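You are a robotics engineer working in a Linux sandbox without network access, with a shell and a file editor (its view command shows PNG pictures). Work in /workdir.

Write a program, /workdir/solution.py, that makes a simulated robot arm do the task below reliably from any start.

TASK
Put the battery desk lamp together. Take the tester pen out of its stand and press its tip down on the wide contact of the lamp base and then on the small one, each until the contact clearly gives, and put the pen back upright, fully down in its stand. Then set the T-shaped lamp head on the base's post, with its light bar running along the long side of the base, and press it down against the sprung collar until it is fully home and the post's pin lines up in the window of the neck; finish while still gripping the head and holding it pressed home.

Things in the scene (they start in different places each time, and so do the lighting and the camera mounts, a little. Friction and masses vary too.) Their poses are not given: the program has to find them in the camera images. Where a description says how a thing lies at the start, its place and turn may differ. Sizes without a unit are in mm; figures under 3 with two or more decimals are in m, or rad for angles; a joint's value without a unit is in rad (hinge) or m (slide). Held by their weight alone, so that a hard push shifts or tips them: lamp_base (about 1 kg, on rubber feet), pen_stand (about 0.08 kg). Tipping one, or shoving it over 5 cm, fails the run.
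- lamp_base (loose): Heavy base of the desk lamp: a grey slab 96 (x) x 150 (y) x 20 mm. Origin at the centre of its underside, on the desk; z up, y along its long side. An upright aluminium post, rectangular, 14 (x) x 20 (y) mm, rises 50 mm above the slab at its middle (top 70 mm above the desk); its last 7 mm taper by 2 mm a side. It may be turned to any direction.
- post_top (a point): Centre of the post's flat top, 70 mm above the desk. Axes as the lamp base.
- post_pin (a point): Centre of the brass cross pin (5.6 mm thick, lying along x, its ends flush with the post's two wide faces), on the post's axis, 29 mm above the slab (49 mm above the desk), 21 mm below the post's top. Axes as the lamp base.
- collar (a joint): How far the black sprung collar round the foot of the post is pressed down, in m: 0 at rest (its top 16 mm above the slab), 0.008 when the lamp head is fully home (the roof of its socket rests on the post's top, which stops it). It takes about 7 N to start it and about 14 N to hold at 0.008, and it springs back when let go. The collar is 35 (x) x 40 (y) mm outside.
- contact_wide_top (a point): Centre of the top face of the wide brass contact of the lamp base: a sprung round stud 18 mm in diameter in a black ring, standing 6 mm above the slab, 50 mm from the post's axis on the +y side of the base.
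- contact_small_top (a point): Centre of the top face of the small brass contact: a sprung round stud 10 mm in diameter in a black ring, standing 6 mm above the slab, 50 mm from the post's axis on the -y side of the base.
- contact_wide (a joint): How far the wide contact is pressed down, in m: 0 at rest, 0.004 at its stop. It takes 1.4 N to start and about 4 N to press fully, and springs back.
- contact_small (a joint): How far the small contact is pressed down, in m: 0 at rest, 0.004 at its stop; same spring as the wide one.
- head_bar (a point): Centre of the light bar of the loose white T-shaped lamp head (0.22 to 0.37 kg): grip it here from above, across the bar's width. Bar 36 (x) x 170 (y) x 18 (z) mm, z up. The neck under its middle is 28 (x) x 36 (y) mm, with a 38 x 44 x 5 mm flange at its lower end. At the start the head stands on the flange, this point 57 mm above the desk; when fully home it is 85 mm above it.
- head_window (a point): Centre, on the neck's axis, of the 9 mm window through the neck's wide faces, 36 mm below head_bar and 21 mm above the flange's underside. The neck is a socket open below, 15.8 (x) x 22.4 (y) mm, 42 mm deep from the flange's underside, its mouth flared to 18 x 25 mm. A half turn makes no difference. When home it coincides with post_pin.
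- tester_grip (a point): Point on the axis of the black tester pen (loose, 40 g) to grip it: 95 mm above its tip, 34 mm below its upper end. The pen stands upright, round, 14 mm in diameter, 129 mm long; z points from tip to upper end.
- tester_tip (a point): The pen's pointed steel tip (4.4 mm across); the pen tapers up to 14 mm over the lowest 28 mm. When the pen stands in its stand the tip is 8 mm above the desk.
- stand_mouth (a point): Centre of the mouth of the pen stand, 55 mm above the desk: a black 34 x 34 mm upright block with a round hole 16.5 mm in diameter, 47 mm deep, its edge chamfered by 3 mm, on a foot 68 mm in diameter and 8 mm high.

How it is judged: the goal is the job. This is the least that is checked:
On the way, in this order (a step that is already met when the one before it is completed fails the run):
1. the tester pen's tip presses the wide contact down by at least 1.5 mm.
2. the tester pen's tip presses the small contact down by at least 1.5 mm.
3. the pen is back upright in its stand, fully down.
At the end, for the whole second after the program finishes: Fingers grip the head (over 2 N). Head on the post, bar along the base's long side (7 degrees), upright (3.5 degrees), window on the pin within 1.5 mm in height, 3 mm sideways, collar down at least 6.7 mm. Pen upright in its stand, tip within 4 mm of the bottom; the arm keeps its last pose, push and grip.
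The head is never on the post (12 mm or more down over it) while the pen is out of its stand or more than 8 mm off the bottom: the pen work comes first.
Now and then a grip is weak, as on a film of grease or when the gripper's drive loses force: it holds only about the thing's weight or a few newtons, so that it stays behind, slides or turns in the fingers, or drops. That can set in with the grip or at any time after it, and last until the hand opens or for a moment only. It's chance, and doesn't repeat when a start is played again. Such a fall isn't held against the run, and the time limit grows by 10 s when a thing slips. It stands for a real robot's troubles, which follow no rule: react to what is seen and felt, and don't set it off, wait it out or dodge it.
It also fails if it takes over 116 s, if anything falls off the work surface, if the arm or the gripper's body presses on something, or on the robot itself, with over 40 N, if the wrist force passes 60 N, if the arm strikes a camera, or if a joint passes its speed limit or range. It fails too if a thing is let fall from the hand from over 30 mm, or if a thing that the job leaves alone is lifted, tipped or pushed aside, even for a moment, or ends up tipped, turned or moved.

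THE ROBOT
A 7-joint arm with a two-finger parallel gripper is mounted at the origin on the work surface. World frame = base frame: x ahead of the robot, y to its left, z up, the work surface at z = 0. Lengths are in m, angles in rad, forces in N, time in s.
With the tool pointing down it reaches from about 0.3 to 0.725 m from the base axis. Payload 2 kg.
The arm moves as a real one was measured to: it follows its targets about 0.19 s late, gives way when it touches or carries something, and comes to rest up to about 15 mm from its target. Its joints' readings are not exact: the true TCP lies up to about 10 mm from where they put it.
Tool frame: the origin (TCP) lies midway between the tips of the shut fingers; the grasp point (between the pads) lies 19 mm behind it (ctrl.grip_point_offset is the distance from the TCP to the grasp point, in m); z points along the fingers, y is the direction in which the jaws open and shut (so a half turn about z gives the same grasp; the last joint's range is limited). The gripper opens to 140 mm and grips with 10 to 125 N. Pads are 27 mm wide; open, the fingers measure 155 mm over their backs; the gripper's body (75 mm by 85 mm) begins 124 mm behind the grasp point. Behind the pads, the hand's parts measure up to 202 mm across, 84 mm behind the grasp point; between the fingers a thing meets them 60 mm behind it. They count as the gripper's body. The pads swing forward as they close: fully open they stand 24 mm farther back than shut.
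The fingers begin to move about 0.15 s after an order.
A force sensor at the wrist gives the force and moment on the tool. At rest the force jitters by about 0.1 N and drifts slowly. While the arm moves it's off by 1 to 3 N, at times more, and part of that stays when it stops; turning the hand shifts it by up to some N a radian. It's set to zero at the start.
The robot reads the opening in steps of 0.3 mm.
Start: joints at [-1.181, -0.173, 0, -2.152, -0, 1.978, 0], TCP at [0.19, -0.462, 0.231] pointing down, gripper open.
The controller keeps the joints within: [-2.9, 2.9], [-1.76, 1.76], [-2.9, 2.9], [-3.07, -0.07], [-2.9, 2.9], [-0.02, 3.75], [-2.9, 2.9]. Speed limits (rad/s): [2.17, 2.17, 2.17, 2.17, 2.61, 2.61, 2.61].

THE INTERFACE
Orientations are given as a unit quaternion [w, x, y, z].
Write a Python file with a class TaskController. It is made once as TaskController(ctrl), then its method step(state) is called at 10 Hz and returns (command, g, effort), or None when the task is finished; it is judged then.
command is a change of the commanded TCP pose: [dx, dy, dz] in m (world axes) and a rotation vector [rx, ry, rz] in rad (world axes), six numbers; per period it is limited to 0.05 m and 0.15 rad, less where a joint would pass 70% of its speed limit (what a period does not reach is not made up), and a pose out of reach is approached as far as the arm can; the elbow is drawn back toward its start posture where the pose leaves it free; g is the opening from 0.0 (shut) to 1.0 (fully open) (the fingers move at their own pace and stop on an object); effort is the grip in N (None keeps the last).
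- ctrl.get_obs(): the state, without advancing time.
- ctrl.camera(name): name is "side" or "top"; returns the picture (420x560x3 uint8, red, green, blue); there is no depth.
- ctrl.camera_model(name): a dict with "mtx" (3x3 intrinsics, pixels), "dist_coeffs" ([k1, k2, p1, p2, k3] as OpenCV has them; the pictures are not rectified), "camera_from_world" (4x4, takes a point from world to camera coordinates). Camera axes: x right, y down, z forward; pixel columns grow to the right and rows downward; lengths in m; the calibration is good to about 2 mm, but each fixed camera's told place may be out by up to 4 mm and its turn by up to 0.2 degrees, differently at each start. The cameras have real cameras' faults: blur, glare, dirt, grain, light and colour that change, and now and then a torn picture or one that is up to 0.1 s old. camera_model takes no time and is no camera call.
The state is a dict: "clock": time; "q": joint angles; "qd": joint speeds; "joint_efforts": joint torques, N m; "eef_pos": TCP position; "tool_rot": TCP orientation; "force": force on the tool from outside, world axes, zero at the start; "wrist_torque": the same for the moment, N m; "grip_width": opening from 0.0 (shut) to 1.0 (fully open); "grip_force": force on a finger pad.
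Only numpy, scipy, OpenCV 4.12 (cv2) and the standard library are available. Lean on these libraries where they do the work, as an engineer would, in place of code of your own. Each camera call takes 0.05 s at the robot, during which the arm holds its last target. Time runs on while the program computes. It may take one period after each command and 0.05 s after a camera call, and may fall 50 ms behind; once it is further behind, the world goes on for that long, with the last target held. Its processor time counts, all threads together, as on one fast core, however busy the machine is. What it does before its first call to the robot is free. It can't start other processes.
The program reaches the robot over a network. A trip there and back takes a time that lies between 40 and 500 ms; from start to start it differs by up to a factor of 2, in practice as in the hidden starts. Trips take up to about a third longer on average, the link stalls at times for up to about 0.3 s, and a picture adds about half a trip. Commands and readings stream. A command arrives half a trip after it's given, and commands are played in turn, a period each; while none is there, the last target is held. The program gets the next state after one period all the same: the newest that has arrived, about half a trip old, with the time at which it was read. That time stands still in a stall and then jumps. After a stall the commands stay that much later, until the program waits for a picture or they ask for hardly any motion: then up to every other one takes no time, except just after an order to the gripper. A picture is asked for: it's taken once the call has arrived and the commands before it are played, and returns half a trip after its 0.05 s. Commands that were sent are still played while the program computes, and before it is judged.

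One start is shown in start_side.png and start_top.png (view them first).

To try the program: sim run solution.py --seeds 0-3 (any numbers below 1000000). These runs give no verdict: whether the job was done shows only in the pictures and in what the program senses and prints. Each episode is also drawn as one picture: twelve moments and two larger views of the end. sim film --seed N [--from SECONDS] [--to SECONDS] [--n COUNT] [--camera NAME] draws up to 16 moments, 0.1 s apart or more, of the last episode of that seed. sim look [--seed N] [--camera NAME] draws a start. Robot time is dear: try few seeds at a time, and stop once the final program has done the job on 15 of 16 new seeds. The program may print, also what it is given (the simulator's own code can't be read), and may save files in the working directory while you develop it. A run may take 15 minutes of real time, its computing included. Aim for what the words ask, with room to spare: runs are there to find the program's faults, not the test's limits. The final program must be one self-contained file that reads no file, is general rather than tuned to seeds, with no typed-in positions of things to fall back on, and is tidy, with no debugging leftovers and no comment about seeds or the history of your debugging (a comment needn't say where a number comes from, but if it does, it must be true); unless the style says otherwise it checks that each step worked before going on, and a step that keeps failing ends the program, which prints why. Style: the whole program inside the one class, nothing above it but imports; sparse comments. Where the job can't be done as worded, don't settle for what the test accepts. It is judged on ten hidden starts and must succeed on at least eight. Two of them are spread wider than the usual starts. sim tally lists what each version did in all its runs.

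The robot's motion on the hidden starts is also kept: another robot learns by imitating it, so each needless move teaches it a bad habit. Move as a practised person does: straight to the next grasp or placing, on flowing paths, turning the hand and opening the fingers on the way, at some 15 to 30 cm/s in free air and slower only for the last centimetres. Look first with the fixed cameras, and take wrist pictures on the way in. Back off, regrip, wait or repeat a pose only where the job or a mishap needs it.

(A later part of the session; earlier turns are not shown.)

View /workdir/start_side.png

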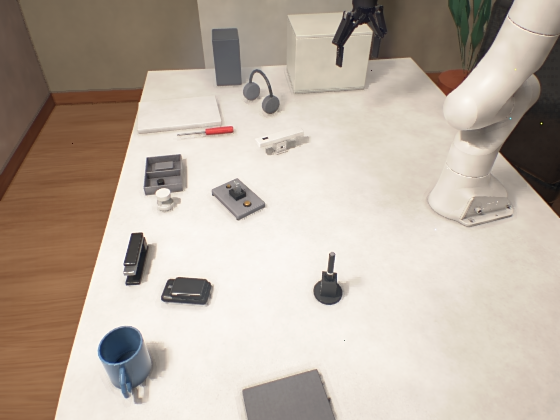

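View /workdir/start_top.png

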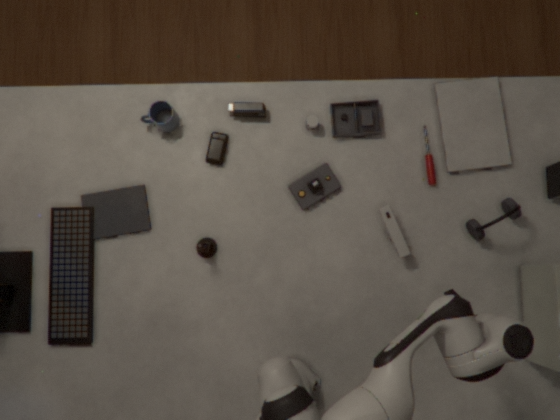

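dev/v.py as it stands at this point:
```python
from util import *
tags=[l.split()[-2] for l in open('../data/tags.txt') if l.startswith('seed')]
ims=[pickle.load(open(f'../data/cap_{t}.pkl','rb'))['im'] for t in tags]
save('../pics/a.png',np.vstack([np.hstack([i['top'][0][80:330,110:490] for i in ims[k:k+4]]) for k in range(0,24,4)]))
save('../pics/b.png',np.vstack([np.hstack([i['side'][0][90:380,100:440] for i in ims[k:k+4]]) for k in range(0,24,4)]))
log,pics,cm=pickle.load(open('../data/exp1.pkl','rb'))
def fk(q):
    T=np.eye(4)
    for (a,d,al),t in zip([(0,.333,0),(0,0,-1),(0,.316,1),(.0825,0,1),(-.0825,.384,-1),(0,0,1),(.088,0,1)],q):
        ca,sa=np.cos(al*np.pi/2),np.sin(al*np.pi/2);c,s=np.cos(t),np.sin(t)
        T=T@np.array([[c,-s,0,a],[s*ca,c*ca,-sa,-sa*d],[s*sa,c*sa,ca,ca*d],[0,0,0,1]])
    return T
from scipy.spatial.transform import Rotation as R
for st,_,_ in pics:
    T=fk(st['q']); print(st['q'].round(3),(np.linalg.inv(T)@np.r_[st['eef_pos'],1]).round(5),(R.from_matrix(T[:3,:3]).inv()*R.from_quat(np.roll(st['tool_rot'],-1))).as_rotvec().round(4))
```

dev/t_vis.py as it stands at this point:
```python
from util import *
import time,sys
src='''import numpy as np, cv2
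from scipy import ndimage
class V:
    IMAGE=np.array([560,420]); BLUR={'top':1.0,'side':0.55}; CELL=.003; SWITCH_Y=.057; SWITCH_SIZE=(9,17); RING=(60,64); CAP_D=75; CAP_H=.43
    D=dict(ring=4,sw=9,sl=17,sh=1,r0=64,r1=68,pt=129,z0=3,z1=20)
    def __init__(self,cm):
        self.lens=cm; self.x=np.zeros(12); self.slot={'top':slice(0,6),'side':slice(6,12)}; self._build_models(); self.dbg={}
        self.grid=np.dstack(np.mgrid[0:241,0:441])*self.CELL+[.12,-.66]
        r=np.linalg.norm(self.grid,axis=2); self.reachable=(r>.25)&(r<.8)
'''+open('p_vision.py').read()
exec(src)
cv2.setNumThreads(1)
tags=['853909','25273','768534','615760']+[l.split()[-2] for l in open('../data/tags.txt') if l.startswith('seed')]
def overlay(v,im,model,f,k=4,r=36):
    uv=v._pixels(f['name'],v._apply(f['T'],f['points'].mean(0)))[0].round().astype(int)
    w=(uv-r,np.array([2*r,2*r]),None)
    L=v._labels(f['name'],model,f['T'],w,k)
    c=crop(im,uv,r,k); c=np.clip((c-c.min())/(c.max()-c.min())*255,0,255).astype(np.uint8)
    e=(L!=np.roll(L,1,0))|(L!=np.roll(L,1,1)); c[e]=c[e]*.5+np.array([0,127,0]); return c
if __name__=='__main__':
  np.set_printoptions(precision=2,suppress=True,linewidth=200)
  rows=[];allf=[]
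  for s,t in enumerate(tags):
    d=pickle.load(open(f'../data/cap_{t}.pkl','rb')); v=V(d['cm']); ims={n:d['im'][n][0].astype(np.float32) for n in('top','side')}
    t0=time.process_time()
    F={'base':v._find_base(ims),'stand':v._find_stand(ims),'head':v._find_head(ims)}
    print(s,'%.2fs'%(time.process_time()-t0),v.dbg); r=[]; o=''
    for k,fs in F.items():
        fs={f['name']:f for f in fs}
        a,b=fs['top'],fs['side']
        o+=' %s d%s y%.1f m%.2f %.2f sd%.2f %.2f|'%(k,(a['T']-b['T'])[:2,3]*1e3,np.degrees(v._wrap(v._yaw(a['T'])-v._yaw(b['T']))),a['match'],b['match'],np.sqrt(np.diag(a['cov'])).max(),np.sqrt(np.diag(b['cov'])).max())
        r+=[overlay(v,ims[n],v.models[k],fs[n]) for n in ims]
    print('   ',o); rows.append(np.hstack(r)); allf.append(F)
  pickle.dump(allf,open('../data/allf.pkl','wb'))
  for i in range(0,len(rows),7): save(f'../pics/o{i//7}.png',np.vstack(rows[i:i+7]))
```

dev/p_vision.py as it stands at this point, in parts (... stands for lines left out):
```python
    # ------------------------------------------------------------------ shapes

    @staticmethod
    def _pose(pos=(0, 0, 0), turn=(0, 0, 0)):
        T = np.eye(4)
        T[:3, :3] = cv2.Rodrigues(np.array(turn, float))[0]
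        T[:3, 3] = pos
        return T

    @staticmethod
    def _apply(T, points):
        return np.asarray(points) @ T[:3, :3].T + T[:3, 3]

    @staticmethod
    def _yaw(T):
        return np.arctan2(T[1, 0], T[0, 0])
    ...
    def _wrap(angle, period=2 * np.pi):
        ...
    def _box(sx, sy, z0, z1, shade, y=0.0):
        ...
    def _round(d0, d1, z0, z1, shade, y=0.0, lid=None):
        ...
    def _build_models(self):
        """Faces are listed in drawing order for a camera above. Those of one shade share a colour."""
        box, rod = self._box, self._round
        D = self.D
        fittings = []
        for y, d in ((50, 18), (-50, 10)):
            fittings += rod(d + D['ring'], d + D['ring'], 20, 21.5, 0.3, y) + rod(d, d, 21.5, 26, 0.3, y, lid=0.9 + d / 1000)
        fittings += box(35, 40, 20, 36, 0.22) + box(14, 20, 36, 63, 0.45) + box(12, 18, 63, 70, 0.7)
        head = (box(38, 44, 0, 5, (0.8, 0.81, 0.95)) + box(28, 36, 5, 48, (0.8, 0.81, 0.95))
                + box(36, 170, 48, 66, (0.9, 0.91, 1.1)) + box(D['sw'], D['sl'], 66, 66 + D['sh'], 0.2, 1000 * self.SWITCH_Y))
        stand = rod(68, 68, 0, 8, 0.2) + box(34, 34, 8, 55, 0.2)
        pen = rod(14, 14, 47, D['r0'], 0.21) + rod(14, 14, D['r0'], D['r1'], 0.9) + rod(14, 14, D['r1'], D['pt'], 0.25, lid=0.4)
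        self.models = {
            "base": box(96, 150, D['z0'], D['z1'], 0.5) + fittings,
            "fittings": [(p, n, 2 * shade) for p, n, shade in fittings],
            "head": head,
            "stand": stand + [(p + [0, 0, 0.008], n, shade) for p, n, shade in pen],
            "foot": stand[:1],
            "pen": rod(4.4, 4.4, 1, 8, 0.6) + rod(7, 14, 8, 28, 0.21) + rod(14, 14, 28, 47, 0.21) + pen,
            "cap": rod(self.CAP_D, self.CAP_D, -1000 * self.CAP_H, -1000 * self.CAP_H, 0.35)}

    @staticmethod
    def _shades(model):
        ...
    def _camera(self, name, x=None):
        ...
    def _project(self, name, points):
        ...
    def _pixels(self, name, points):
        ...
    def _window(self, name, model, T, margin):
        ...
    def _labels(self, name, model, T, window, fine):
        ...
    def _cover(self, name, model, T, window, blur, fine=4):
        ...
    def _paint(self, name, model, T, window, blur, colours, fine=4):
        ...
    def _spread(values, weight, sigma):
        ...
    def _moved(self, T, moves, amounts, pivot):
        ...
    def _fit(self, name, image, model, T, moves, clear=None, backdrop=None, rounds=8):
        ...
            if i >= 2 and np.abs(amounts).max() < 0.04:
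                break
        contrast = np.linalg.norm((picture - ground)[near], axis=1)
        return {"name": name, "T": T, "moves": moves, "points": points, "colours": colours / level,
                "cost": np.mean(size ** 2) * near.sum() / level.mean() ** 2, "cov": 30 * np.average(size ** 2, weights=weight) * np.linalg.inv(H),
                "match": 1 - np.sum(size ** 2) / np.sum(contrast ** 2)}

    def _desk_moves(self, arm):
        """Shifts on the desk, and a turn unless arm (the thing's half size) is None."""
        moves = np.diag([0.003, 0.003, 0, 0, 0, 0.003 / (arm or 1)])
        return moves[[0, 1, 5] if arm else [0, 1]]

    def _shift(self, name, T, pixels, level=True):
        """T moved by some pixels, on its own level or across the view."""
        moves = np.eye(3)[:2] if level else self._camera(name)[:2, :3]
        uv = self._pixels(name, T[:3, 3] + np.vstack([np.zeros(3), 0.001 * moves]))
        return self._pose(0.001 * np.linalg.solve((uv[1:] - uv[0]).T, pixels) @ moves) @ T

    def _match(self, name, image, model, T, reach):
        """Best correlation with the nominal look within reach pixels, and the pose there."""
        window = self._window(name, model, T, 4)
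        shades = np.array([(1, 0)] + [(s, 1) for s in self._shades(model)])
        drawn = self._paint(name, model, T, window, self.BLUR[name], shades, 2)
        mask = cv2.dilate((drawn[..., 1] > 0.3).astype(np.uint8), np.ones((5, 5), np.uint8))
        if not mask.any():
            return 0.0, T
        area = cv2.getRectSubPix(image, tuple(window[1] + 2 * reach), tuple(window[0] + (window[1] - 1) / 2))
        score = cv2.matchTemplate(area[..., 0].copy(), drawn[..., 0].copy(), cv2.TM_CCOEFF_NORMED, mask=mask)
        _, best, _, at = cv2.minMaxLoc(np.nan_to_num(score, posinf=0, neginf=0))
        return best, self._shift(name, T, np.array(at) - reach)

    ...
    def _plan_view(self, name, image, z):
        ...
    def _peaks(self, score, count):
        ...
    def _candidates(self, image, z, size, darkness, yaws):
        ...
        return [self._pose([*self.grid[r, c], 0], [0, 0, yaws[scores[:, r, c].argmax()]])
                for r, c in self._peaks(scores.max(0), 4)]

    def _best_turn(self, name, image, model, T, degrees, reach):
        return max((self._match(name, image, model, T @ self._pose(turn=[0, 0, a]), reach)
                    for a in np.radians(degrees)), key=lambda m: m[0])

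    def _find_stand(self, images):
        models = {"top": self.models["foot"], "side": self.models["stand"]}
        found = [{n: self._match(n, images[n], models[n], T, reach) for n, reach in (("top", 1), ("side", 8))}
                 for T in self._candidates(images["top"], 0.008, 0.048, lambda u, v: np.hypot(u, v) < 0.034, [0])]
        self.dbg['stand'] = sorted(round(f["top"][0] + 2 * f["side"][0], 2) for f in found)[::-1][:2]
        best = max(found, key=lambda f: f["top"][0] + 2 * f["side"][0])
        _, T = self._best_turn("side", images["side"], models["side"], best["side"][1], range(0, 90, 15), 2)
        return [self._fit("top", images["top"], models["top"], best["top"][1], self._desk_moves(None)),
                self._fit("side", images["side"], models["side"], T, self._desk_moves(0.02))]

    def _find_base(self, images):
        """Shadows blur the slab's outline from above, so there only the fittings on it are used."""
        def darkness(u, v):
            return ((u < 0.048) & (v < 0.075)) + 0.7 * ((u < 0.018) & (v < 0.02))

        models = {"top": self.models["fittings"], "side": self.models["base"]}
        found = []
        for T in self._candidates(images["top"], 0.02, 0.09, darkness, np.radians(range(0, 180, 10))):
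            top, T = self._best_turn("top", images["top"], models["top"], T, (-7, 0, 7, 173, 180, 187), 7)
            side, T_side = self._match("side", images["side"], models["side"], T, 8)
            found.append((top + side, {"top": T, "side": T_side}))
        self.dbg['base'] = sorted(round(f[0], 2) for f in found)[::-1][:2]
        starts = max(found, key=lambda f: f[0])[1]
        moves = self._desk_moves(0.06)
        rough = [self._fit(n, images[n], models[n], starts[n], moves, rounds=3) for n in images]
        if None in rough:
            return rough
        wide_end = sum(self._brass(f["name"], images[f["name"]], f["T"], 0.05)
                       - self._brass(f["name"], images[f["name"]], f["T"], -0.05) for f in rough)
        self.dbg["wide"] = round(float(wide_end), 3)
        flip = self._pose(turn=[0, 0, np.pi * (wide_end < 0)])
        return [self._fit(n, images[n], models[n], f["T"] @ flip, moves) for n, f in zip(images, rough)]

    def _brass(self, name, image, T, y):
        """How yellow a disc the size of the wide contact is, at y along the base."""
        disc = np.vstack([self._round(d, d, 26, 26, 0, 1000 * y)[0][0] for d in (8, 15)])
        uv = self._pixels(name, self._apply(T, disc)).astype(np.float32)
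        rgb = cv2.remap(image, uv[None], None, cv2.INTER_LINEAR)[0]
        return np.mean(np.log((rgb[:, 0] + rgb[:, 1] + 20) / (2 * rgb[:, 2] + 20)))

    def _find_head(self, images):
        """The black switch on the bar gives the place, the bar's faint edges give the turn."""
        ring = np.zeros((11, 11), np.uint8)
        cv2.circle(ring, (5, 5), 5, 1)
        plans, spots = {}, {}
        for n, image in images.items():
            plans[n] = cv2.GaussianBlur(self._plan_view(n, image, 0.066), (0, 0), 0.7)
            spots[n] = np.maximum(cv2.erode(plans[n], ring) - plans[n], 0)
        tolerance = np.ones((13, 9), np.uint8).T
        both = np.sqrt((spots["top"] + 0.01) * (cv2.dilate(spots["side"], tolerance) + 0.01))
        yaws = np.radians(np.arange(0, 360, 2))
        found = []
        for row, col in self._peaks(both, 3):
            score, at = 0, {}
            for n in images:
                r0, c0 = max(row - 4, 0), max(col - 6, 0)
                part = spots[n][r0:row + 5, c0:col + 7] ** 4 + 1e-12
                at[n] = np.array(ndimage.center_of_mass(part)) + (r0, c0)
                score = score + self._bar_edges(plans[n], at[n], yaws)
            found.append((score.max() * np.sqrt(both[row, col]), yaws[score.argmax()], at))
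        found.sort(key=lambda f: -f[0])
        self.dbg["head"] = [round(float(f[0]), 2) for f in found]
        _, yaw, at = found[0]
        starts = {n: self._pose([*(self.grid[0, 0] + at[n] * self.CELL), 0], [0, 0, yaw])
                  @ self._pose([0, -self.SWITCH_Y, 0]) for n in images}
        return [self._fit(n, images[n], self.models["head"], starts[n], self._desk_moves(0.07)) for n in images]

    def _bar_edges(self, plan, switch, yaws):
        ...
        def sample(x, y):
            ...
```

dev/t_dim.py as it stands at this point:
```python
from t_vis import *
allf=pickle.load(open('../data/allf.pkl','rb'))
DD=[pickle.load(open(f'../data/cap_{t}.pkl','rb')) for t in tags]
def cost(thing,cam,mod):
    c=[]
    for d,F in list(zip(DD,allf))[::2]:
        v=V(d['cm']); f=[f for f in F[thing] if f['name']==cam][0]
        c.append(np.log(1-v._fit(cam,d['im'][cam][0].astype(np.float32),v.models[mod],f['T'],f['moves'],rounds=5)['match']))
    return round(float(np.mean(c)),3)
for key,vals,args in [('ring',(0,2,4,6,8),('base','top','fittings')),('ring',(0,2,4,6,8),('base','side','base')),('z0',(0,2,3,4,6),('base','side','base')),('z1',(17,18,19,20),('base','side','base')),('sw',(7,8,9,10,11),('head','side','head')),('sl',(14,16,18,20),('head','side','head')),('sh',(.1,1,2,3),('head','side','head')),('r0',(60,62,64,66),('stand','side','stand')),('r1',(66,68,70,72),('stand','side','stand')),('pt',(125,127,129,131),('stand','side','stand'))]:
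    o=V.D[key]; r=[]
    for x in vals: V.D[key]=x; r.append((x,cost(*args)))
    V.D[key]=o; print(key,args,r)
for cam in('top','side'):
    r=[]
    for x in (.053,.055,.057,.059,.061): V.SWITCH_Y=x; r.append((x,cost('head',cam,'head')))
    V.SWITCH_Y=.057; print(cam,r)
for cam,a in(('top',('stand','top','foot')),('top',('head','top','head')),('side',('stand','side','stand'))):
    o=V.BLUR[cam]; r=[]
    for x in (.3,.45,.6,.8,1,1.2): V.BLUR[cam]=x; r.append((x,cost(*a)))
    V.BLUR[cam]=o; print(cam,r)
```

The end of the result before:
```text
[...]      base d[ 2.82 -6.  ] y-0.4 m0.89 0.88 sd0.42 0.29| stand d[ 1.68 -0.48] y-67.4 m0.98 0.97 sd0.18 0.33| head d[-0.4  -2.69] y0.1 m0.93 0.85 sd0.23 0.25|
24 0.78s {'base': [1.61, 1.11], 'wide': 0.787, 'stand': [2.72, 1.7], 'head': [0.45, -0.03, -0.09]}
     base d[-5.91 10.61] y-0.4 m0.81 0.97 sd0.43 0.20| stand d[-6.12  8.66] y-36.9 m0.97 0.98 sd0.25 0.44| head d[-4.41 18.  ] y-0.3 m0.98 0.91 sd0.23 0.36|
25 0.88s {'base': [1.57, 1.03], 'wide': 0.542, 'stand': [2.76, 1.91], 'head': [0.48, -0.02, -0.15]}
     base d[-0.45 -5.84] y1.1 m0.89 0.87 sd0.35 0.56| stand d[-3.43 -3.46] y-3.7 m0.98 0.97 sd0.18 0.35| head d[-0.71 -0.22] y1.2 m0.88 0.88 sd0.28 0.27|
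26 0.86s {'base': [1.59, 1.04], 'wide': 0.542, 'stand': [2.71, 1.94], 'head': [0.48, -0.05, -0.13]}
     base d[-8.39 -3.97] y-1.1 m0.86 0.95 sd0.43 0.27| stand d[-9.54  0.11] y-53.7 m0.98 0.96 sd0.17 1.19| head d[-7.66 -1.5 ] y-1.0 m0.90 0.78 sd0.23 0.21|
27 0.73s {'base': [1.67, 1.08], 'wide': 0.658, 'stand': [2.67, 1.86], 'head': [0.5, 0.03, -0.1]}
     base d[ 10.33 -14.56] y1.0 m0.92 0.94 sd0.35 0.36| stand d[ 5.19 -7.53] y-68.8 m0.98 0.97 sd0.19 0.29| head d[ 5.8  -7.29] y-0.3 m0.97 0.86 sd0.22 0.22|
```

```bash
cd /workdir/dev; cat > v.py <<'E'
from t_vis import *
allf=pickle.load(open('../data/allf.pkl','rb'))
r=[];r2=[]
for s in (8,12,15,16,19,23,25,27,10,14,21,18):
    d=pickle.load(open(f'../data/cap_{tags[s]}.pkl','rb'));v=V(d['cm']);f=allf[s]['base'][1]
    r.append(overlay(v,d['im']['side'][0].astype(np.float32),v.models['base'],f,6,36))
save('../pics/a.png',np.vstack([np.hstack(r[i:i+4]) for i in (0,4,8)]))
E
python3 v.py
```

View /workdir/pics/a.png

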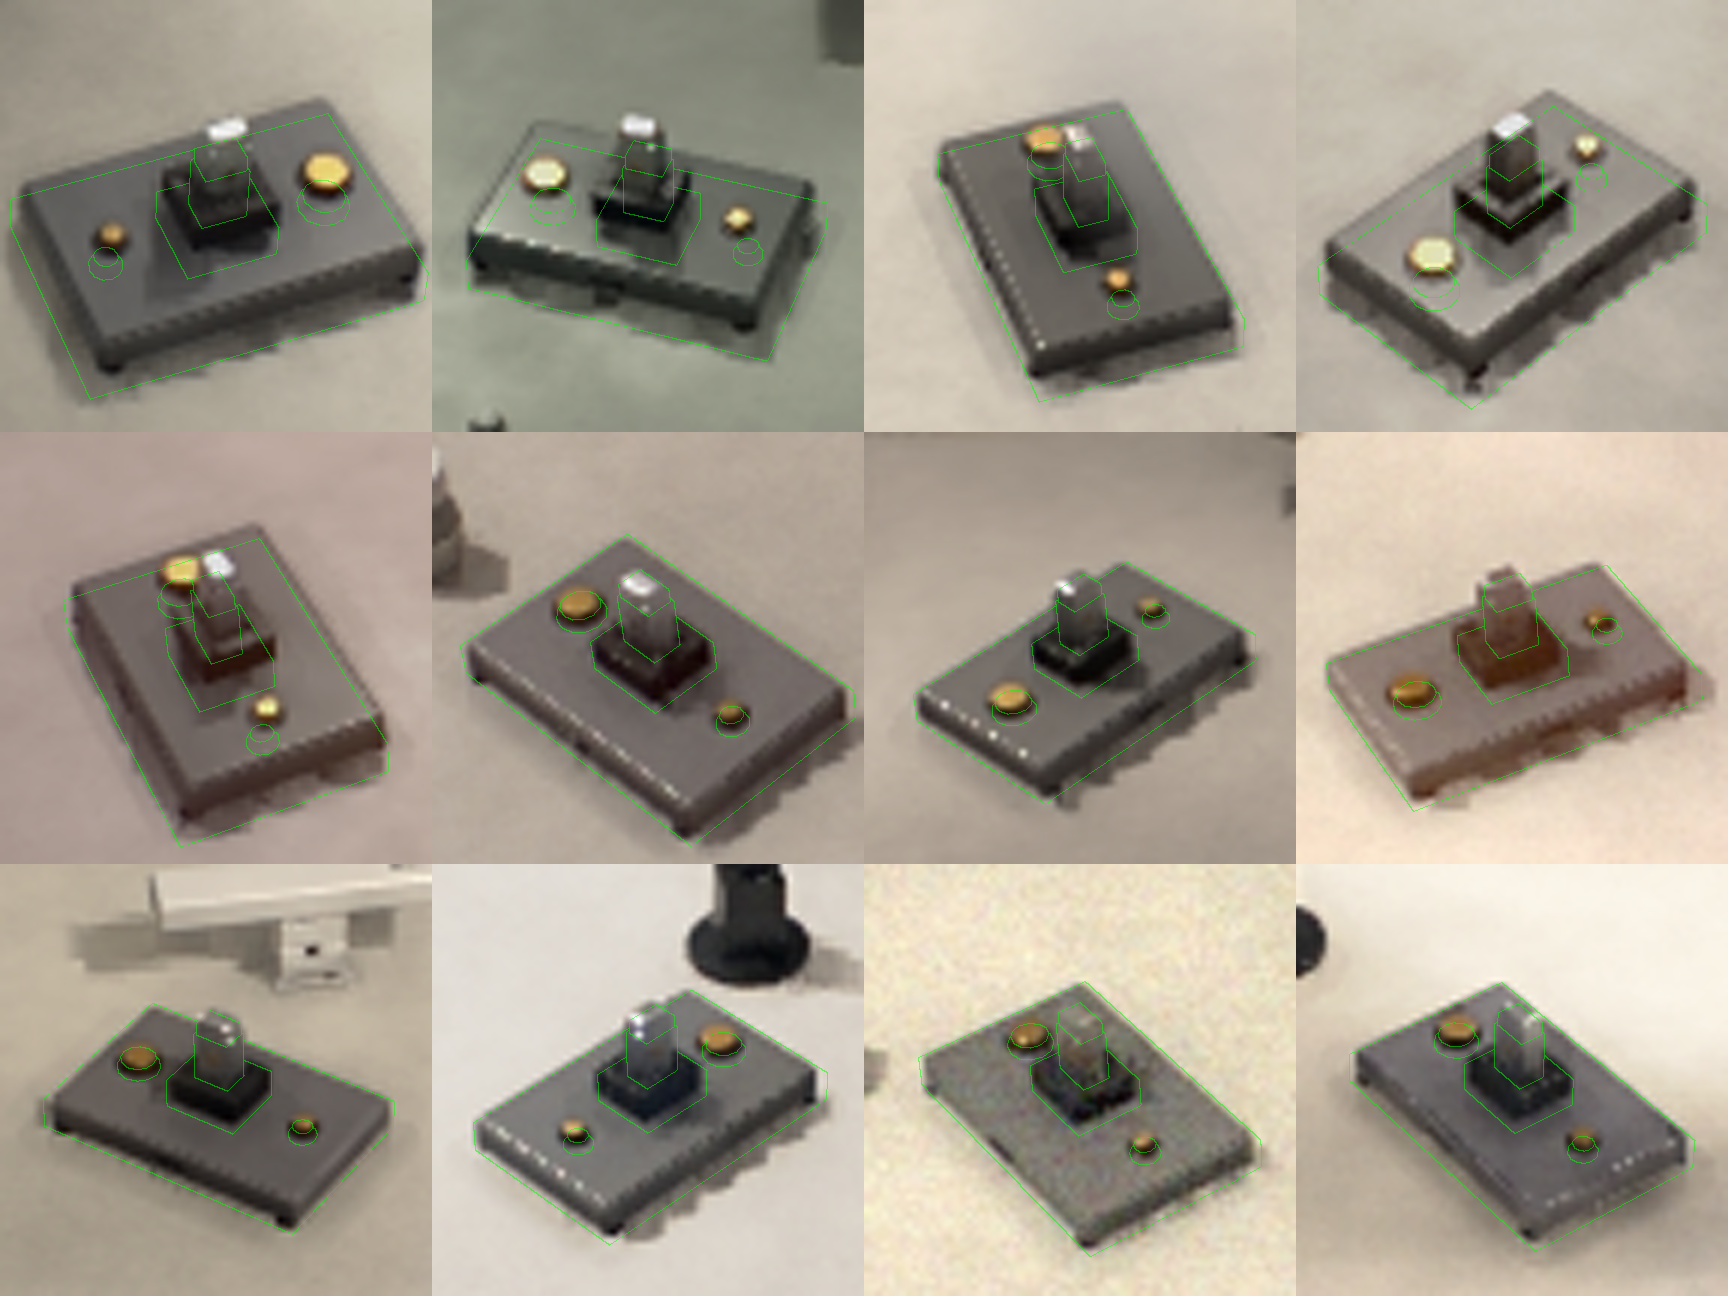

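```bash
cd /workdir/dev; python3 - <<'E'
s=open('p_vision.py').read()
def rep(a,b,n=1):
    global s
    assert s.count(a)>=1,a
    s=s.replace(a,b)
a=s.index('        D = self.D'); b=s.index('    @staticmethod\n    def _shades')
s=s[:a]+'''        D = self.D
        studs, brass = [], []
        for y, d in ((50, 18), (-50, 10)):
            studs += rod(d + D['ring'], d + D['ring'], 20, D['rh'], 0.5, y) + rod(d, d, D['z0'], 26, 2 + d / 1000, y)
            brass += rod(d, d, 24, 26, 2, y)
        post = box(35, 40, 20, 36, 1) + box(14, 20, 36, 70, 1)
        head = (box(38, 44, 0, 5, (0.8, 0.81, 0.95)) + box(28, 36, 5, 48, (0.8, 0.81, 0.95))
                + box(36, 170, 48, 66, (0.9, 0.91, 1.1)) + box(8.5, 18, 66, 66.5, 0.2, 1000 * self.SWITCH_Y))
        stand = rod(68, 68, 0, 8, 0.2) + box(34, 34, 8, 55, 0.2)
        pen = rod(14, 14, 47, D['r0'], 0.21) + rod(14, 14, D['r0'], D['r1'], 0.9) + rod(14, 14, D['r1'], D['pt'], 0.25, lid=0.4)
        self.models = {
            "slab": box(90, 146, 19, 20, 0.5), "post": post, "studs": studs, "brass": brass + post,
            "head": head,
            "stand": stand + [(p + [0, 0, 0.008], n, shade) for p, n, shade in pen],
            "foot": stand[:1],
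            "pen": rod(4.4, 4.4, 1, 8, 0.6) + rod(7, 14, 8, 28, 0.21) + rod(14, 14, 28, 47, 0.21) + pen,
            "cap": rod(self.CAP_D, self.CAP_D, -1000 * self.CAP_H, -1000 * self.CAP_H, 0.35)}

'''+s[b:]
rep('''def _match(self, name, image, model, T, reach):
        """Best correlation with the nominal look within reach pixels, and the pose there."""''','''def _match(self, name, grey, model, T, reach):
        """Best correlation with the nominal look within reach pixels, and the pose there."""''')
rep("cv2.getRectSubPix(image,","cv2.getRectSubPix(grey,"); rep("area[..., 0].copy()","area")
rep('''    def _desk_moves''','''    def _outline(self, name, model, T, grow):
        """Pixels that the model covers, grown by some pixels."""
        covered = self._labels(name, model, T, (np.zeros(2), self.IMAGE), 1) > 0
        return cv2.dilate(covered.astype(np.float32), np.ones((2 * grow + 1,) * 2, np.uint8))

    def _desk_moves''')
a=s.index('    def _find_stand'); b=s.index('    def _find_head')
s=s[:a]+'''    def _find_stand(self, images):
        models = {"top": self.models["foot"], "side": self.models["stand"]}
        grey = {n: images[n].mean(2) for n in images}
        found = [{n: self._match(n, grey[n], models[n], T, reach) for n, reach in (("top", 1), ("side", 8))}
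                 for T in self._candidates(images["top"], 0.008, 0.048, lambda u, v: np.hypot(u, v) < 0.034, [0])]
        self.dbg['stand'] = sorted(round(f["top"][0] + 2 * f["side"][0], 2) for f in found)[::-1][:2]
        best = max(found, key=lambda f: f["top"][0] + 2 * f["side"][0])
        _, T = self._best_turn("side", grey["side"], models["side"], best["side"][1], range(0, 90, 15), 2)
        return [self._fit("top", images["top"], models["top"], best["top"][1], self._desk_moves(None)),
                self._fit("side", images["side"], models["side"], T, self._desk_moves(0.02))]

    def _find_base(self, images):
        """Shadows falsify the slab's outline, so it only gives candidates: the brass studs give the pose."""
        def darkness(u, v):
            return ((u < 0.048) & (v < 0.075)) + 0.7 * ((u < 0.018) & (v < 0.02))

        found = []
        for T in self._candidates(images["top"], 0.02, 0.09, darkness, np.radians(range(0, 180, 10))):
            top, T_top = self._best_turn("top", self._yellow("top", images["top"], T), self.models["brass"],
                                         T, (-7, 0, 7, 173, 180, 187), 7)
            side, T_side = self._best_turn("side", self._yellow("side", images["side"], T), self.models["brass"],
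                                           T_top, (-4, 0, 4), 8)
            found.append((top + side, {"top": T_top, "side": T_side}))
        self.dbg['base'] = sorted(round(f[0], 2) for f in found)[::-1][:2]
        starts = max(found, key=lambda f: f[0])[1]
        return [self._fit_base(n, images[n], starts[n]) for n in images]

    def _fit_base(self, name, image, T):
        clear = self._outline(name, self.models["slab"], T, 0) * (1 - self._outline(name, self.models["post"], T, 1))
        return self._fit(name, image, self.models["studs"], T, self._desk_moves(0.05), clear)

    def _yellow(self, name, image, T):
        """How much yellower the picture is than the slab at T."""
        warm = (image[..., 0] + image[..., 1]) / 2
        slab = self._outline(name, self.models["slab"], T, 0) > 0
        return warm - image[..., 2] * (warm[slab].sum() + 1) / (image[..., 2][slab].sum() + 1)

'''+s[b:]
open('p_vision.py','w').write(s)
s=open('t_vis.py').read()
rep("D=dict(ring=4,sw=9,sl=17,sh=1,r0=64,r1=68,pt=129,z0=3,z1=20)","D=dict(ring=5,rh=21.5,r0=66,r1=71,pt=127,z0=25)")
rep("'top':1.0,'side':0.55","'top':.9,'side':0.6");rep("SWITCH_Y=.057","SWITCH_Y=.056")
rep("v.models[k],fs[n])","v.models['studs']+v.models['post'] if k=='base' else v.models[k],fs[n])")
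open('t_vis.py','w').write(s)
s=open('t_dim.py').read()
s=s[:s.index('def cost')]+'''
def cost(thing,cam,mod):
    c=[]
    for d,F in list(zip(DD,allf)):
        v=V(d['cm']); f=[f for f in F[thing] if f['name']==cam][0]; im=d['im'][cam][0].astype(np.float32)
        g=v._fit_base(cam,im,f['T']) if thing=='base' else v._fit(cam,im,v.models[mod],f['T'],f['moves'],rounds=5)
        c.append([np.log(1-g['match']),(g['T']-f['T'])[1,3]*1e3])
    return np.mean(c,0).round(3).tolist()
for key,vals,args in [('ring',(2,4,6,8),('base','side','base')),('z0',(22,23,24,25,26),('base','side','base')),('rh',(20.5,21.5,23,24),('base','side','base')),('r0',(64,66,68,70),('stand','side','stand')),('r1',(69,71,73,75),('stand','side','stand')),('pt',(125,127,129,131),('stand','side','stand'))]:
    o=V.D[key]; r=[]
    for x in vals: V.D[key]=x; r.append((x,cost(*args)))
    V.D[key]=o; print(key,args,r)
'''
open('t_dim.py','w').write(s)
E
export OMP_NUM_THREADS=1; python3 t_vis.py; python3 t_dim.py; sed -i "s/v.models\['base'\]/v.models['studs']+v.models['post']/" v.py; python3 v.py
```

View /workdir/pics/a.png

```text
0 0.68s {'base': [1.74, 0.77], 'stand': [2.64, 1.8], 'head': [0.64, -0.03, -0.06]}
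     base d[ 4.13 -0.35] y-0.4 m0.93 0.91 sd0.26 0.43| stand d[ 5.79 -0.69] y-18.2 m0.98 0.97 sd0.22 0.41| head d[ 3.14 -2.71] y-0.5 m0.98 0.84 sd0.15 0.29|
1 0.60s {'base': [1.7, 0.81], 'stand': [2.74, 2.0], 'head': [0.39, 0.07, 0.0]}
     base d[-1.96  9.36] y0.7 m0.93 0.85 sd0.28 0.61| stand d[-3.23  7.46] y-75.6 m0.99 0.97 sd0.16 0.26| head d[-2.4   8.66] y0.6 m0.90 0.81 sd0.28 0.42|
2 0.79s {'base': [1.81, 1.03], 'stand': [2.77, 1.87], 'head': [0.46, -0.06, -0.07]}
     base d[ 0.52 -4.9 ] y-0.5 m0.88 0.84 sd0.38 0.41| stand d[-0.51 -5.59] y-64.3 m0.98 0.98 sd0.19 0.31| head d[-0.95 -4.41] y-1.7 m0.96 0.82 sd0.22 0.40|
3 0.64s {'base': [1.65, 0.79], 'stand': [2.61, 1.31], 'head': [0.62, -0.04, -0.04]}
     base d[ 1.52 -0.74] y-0.1 m0.95 0.93 sd0.19 0.25| stand d[ 0.43 -3.5 ] y-72.0 m0.98 0.97 sd0.20 0.41| head d[3.32 1.87] y-0.4 m0.93 0.87 sd0.21 0.35|
4 0.70s {'base': [1.69, 0.72], 'stand': [2.67, 1.88], 'head': [0.48, -0.01, -0.03]}
     base d[-4.43 -4.82] y-1.5 m0.88 0.76 sd0.38 0.42| stand d[-3.04 -4.43] y-49.2 m0.98 0.96 sd0.19 0.51| head d[-7.61 -6.47] y-0.2 m0.95 0.84 sd0.24 0.37|
5 0.59s {'base': [1.74, 0.56], 'stand': [2.77, 1.76], 'head': [0.36, 0.0, -0.03]}
     base d[-1.    0.87] y-0.1 m0.90 0.89 sd0.27 0.22| stand d[-2.46  0.23] y-60.3 m0.99 0.96 sd0.13 0.44| head d[-0.39 -0.21] y1.2 m0.98 0.86 sd0.22 0.16|
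6 0.63s {'base': [1.75, 0.56], 'stand': [2.73, 1.68], 'head': [0.43, -0.04, -0.13]}
     base d[-1.47 -2.79] y0.2 m0.86 0.92 sd0.41 0.21| stand d[ 0.13 -4.87] y-81.2 m0.99 0.96 sd0.16 0.47| head d[-1.66 -5.02] y0.2 m0.95 0.89 sd0.21 0.08|
7 0.57s {'base': [1.64, 0.7], 'stand': [2.6, 1.9], 'head': [0.43, -0.06, -0.11]}
     base d[-1.31 -0.61] y-0.2 m0.92 0.91 sd0.30 0.28| stand d[-2.2 -2.5] y-26.1 m0.98 0.97 sd0.17 0.48| head d[-1.91 -1.26] y-0.6 m0.97 0.80 sd0.19 0.41|
8 0.59s {'base': [1.8, 0.58], 'stand': [2.77, 1.75], 'head': [0.26, 0.01, -0.08]}
     base d[3.45 4.65] y0.2 m0.91 0.95 sd0.29 0.17| stand d[2.36 5.53] y-4.8 m0.98 0.98 sd0.17 0.33| head d[2.25 3.41] y0.0 m0.67 0.84 sd0.47 0.17|
9 0.56s {'base': [1.72, 0.73], 'stand': [2.8, 1.63], 'head': [0.52, -0.0, -0.09]}
     base d[ 1.74 -7.8 ] y-0.5 m0.93 0.93 sd0.26 0.29| stand d[ -0.78 -10.67] y-56.0 m0.99 0.96 sd0.14 0.57| head d[ 4.28 -3.62] y0.1 m0.98 0.97 sd0.19 0.09|
10 0.59s {'base': [1.77, 0.94], 'stand': [2.69, 1.91], 'head': [0.45, -0.01, -0.02]}
     base d[-0.14 -5.28] y-0.1 m0.94 0.94 sd0.26 0.27| stand d[ 2.35 -4.92] y-24.0 m0.98 0.98 sd0.20 0.37| head d[ 0.24 -2.68] y1.8 m0.98 0.89 sd0.24 0.34|
11 0.56s {'base': [1.69, 0.97], 'stand': [2.75, 1.91], 'head': [0.26, 0.07, 0.04]}
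     base d[-10.03   2.42] y-0.8 m0.94 0.92 sd0.24 0.46| stand d[-8.46  2.14] y-55.2 m0.99 0.98 sd0.13 0.48| head d[-10.32   0.39] y-2.0 m0.64 0.78 sd0.56 0.29|
12 0.60s {'base': [1.65, 0.8], 'stand': [2.49, 1.95], 'head': [0.49, -0.08, -0.2]}
     base d[-1.25  3.61] y-0.3 m0.93 0.93 sd0.26 0.25| stand d[ 0.46 -0.4 ] y-72.7 m0.98 0.90 sd0.16 0.64| head d[-4.28  4.98] y-2.2 m0.99 0.84 sd0.17 0.45|
13 0.60s {'base': [1.65, 0.97], 'stand': [2.79, 1.79], 'head': [0.43, -0.05, -0.15]}
     base d[5.63 2.23] y-0.5 m0.85 0.92 sd0.34 0.23| stand d[5.99 0.61] y-19.8 m0.99 0.98 sd0.19 0.27| head d[7.06 5.53] y2.1 m0.97 0.88 sd0.23 0.32|
14 0.58s {'base': [1.77, 0.58], 'stand': [2.79, 1.99], 'head': [0.43, -0.06, -0.09]}
     base d[-3.39  4.12] y-0.1 m0.95 0.86 sd0.21 0.38| stand d[-4.3   3.94] y1.7 m0.98 0.96 sd0.16 0.40| head d[-6.51  3.86] y-1.9 m0.97 0.96 sd0.23 0.17|
15 0.59s {'base': [1.8, 0.82], 'stand': [2.75, 2.02], 'head': [0.47, -0.1, -0.13]}
     base d[1.59 0.22] y-0.2 m0.92 0.86 sd0.27 0.34| stand d[0.76 0.6 ] y-58.4 m0.98 0.97 sd0.23 0.55| head d[ 1.59 -0.58] y-0.2 m0.97 0.91 sd0.23 0.10|
16 0.64s {'base': [1.63, 0.92], 'stand': [2.61, 1.92], 'head': [0.53, 0.06, -0.17]}
     base d[-5.07  0.82] y-1.0 m0.90 0.90 sd0.31 0.28| stand d[-4.03 -1.89] y-14.6 m0.99 0.95 sd0.17 0.45| head d[-7.29  1.26] y1.0 m0.99 0.90 sd0.19 0.37|
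17 0.83s {'base': [1.67, 0.78], 'stand': [2.78, 1.9], 'head': [0.33, -0.05, -0.16]}
     base d[-6.54  9.88] y0.2 m0.89 0.85 sd0.32 0.31| stand d[-3.3  12.54] y-2.7 m0.94 0.98 sd0.35 0.41| head d[-5.67  9.16] y0.5 m0.98 0.84 sd0.18 0.35|
18 0.61s {'base': [1.88, 0.87], 'stand': [2.82, 1.79], 'head': [0.5, 0.07, -0.04]}
     base d[-0.52 -3.47] y0.1 m0.94 0.86 sd0.23 0.42| stand d[ 0.18 -4.9 ] y-1.9 m0.99 0.96 sd0.14 0.71| head d[ 0.79 -3.44] y1.1 m0.95 0.88 sd0.23 0.09|
19 0.80s {'base': [1.7, 0.88], 'stand': [2.77, 1.99], 'head': [0.48, 0.08, -0.14]}
     base d[-2.66  6.98] y0.4 m0.91 0.89 sd0.31 0.30| stand d[-2.39  6.94] y-15.2 m0.98 0.97 sd0.20 0.43| head d[-3.51  5.13] y-0.4 m0.97 0.82 sd0.16 0.14|
20 0.59s {'base': [1.85, 0.77], 'stand': [2.7, 1.85], 'head': [0.52, -0.15, -0.18]}
     base d[-3.93 -0.99] y-0.0 m0.91 0.93 sd0.36 0.41| stand d[-4.28 -0.38] y-62.3 m0.98 0.97 sd0.18 0.48| head d[-3.37 -2.47] y1.4 m0.91 0.87 sd0.32 0.12|
21 0.80s {'base': [1.68, 0.95], 'stand': [2.73, 1.85], 'head': [0.4, -0.0, -0.08]}
     base d[8.23 3.91] y0.1 m0.92 0.80 sd0.24 0.51| stand d[6.29 2.21] y-19.6 m0.98 0.96 sd0.18 0.61| head d[6.71 5.94] y0.5 m0.98 0.93 sd0.16 0.16|
22 0.66s {'base': [1.82, 0.59], 'stand': [2.77, 1.89], 'head': [0.52, -0.01, -0.11]}
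     base d[1.89 0.38] y-0.3 m0.97 0.87 sd0.17 0.28| stand d[-0.31 -0.5 ] y3.7 m0.98 0.97 sd0.18 0.55| head d[ 1.96 -0.77] y-1.3 m0.92 0.94 sd0.24 0.11|
23 0.63s {'base': [1.67, 0.72], 'stand': [2.7, 1.96], 'head': [0.55, -0.02, -0.14]}
     base d[ 1.94 -2.59] y-0.2 m0.91 0.93 sd0.29 0.23| stand d[ 1.56 -1.  ] y-67.9 m0.98 0.97 sd0.18 0.34| head d[-0.92 -2.49] y-0.1 m0.93 0.85 sd0.23 0.27|
24 0.70s {'base': [1.8, 1.19], 'stand': [2.73, 1.72], 'head': [0.47, -0.03, -0.1]}
     base d[-5.42 13.15] y-0.5 m0.91 0.92 sd0.31 0.31| stand d[-6.16  8.55] y-35.3 m0.97 0.98 sd0.26 0.42| head d[-3.93 17.57] y-0.4 m0.98 0.91 sd0.22 0.37|
25 0.85s {'base': [1.83, 0.77], 'stand': [2.77, 1.88], 'head': [0.49, -0.02, -0.16]}
     base d[-2.62  0.16] y0.5 m0.96 0.94 sd0.22 0.27| stand d[-3.43 -3.37] y-3.9 m0.98 0.97 sd0.18 0.37| head d[-1.26  0.33] y1.2 m0.87 0.88 sd0.28 0.31|
26 0.86s {'base': [1.77, 0.74], 'stand': [2.73, 1.94], 'head': [0.49, -0.06, -0.12]}
     base d[-8.46 -0.28] y-0.6 m0.92 0.92 sd0.28 0.23| stand d[-9.64 -0.59] y-69.8 m0.98 0.97 sd0.17 0.54| head d[-7.73 -1.17] y-1.1 m0.92 0.80 sd0.24 0.19|
27 0.83s {'base': [1.44, 0.64], 'stand': [2.7, 1.87], 'head': [0.52, 0.02, -0.1]}
     base d[ 7.88 -6.94] y0.0 m0.91 0.89 sd0.25 0.26| stand d[ 5.24 -7.21] y-70.2 m0.98 0.98 sd0.20 0.27| head d[ 6.39 -7.01] y-0.3 m0.98 0.88 sd0.20 0.19|
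ring ('base', 'side', 'base') [(2, [-1.977, 0.638]), (4, [-2.245, 0.186]), (6, [-2.24, -0.194]), (8, [-1.978, -0.621])]
z0 ('base', 'side', 'base') [(22, [-2.076, -0.956]), (23, [-2.227, -0.725]), (24, [-2.305, -0.395]), (25, [-2.291, 0.007]), (26, [-2.207, 0.385])]
rh ('base', 'side', 'base') [(20.5, [-2.254, -0.067]), (21.5, [-2.291, 0.007]), (23, [-2.316, 0.091]), (24, [-2.328, 0.098])]
r0 ('stand', 'side', 'stand') [(64, [-3.482, -0.24]), (66, [-3.499, -0.016]), (68, [-3.483, 0.328]), (70, [-3.39, 0.145])]
r1 ('stand', 'side', 'stand') [(69, [-3.488, -0.299]), (71, [-3.499, -0.016]), (73, [-3.473, 0.176]), (75, [-3.444, 0.266])]
pt ('stand', 'side', 'stand') [(125, [-3.503, -0.134]), (127, [-3.499, -0.016]), (129, [-3.484, -0.039]), (131, [-3.468, -0.108])]
```

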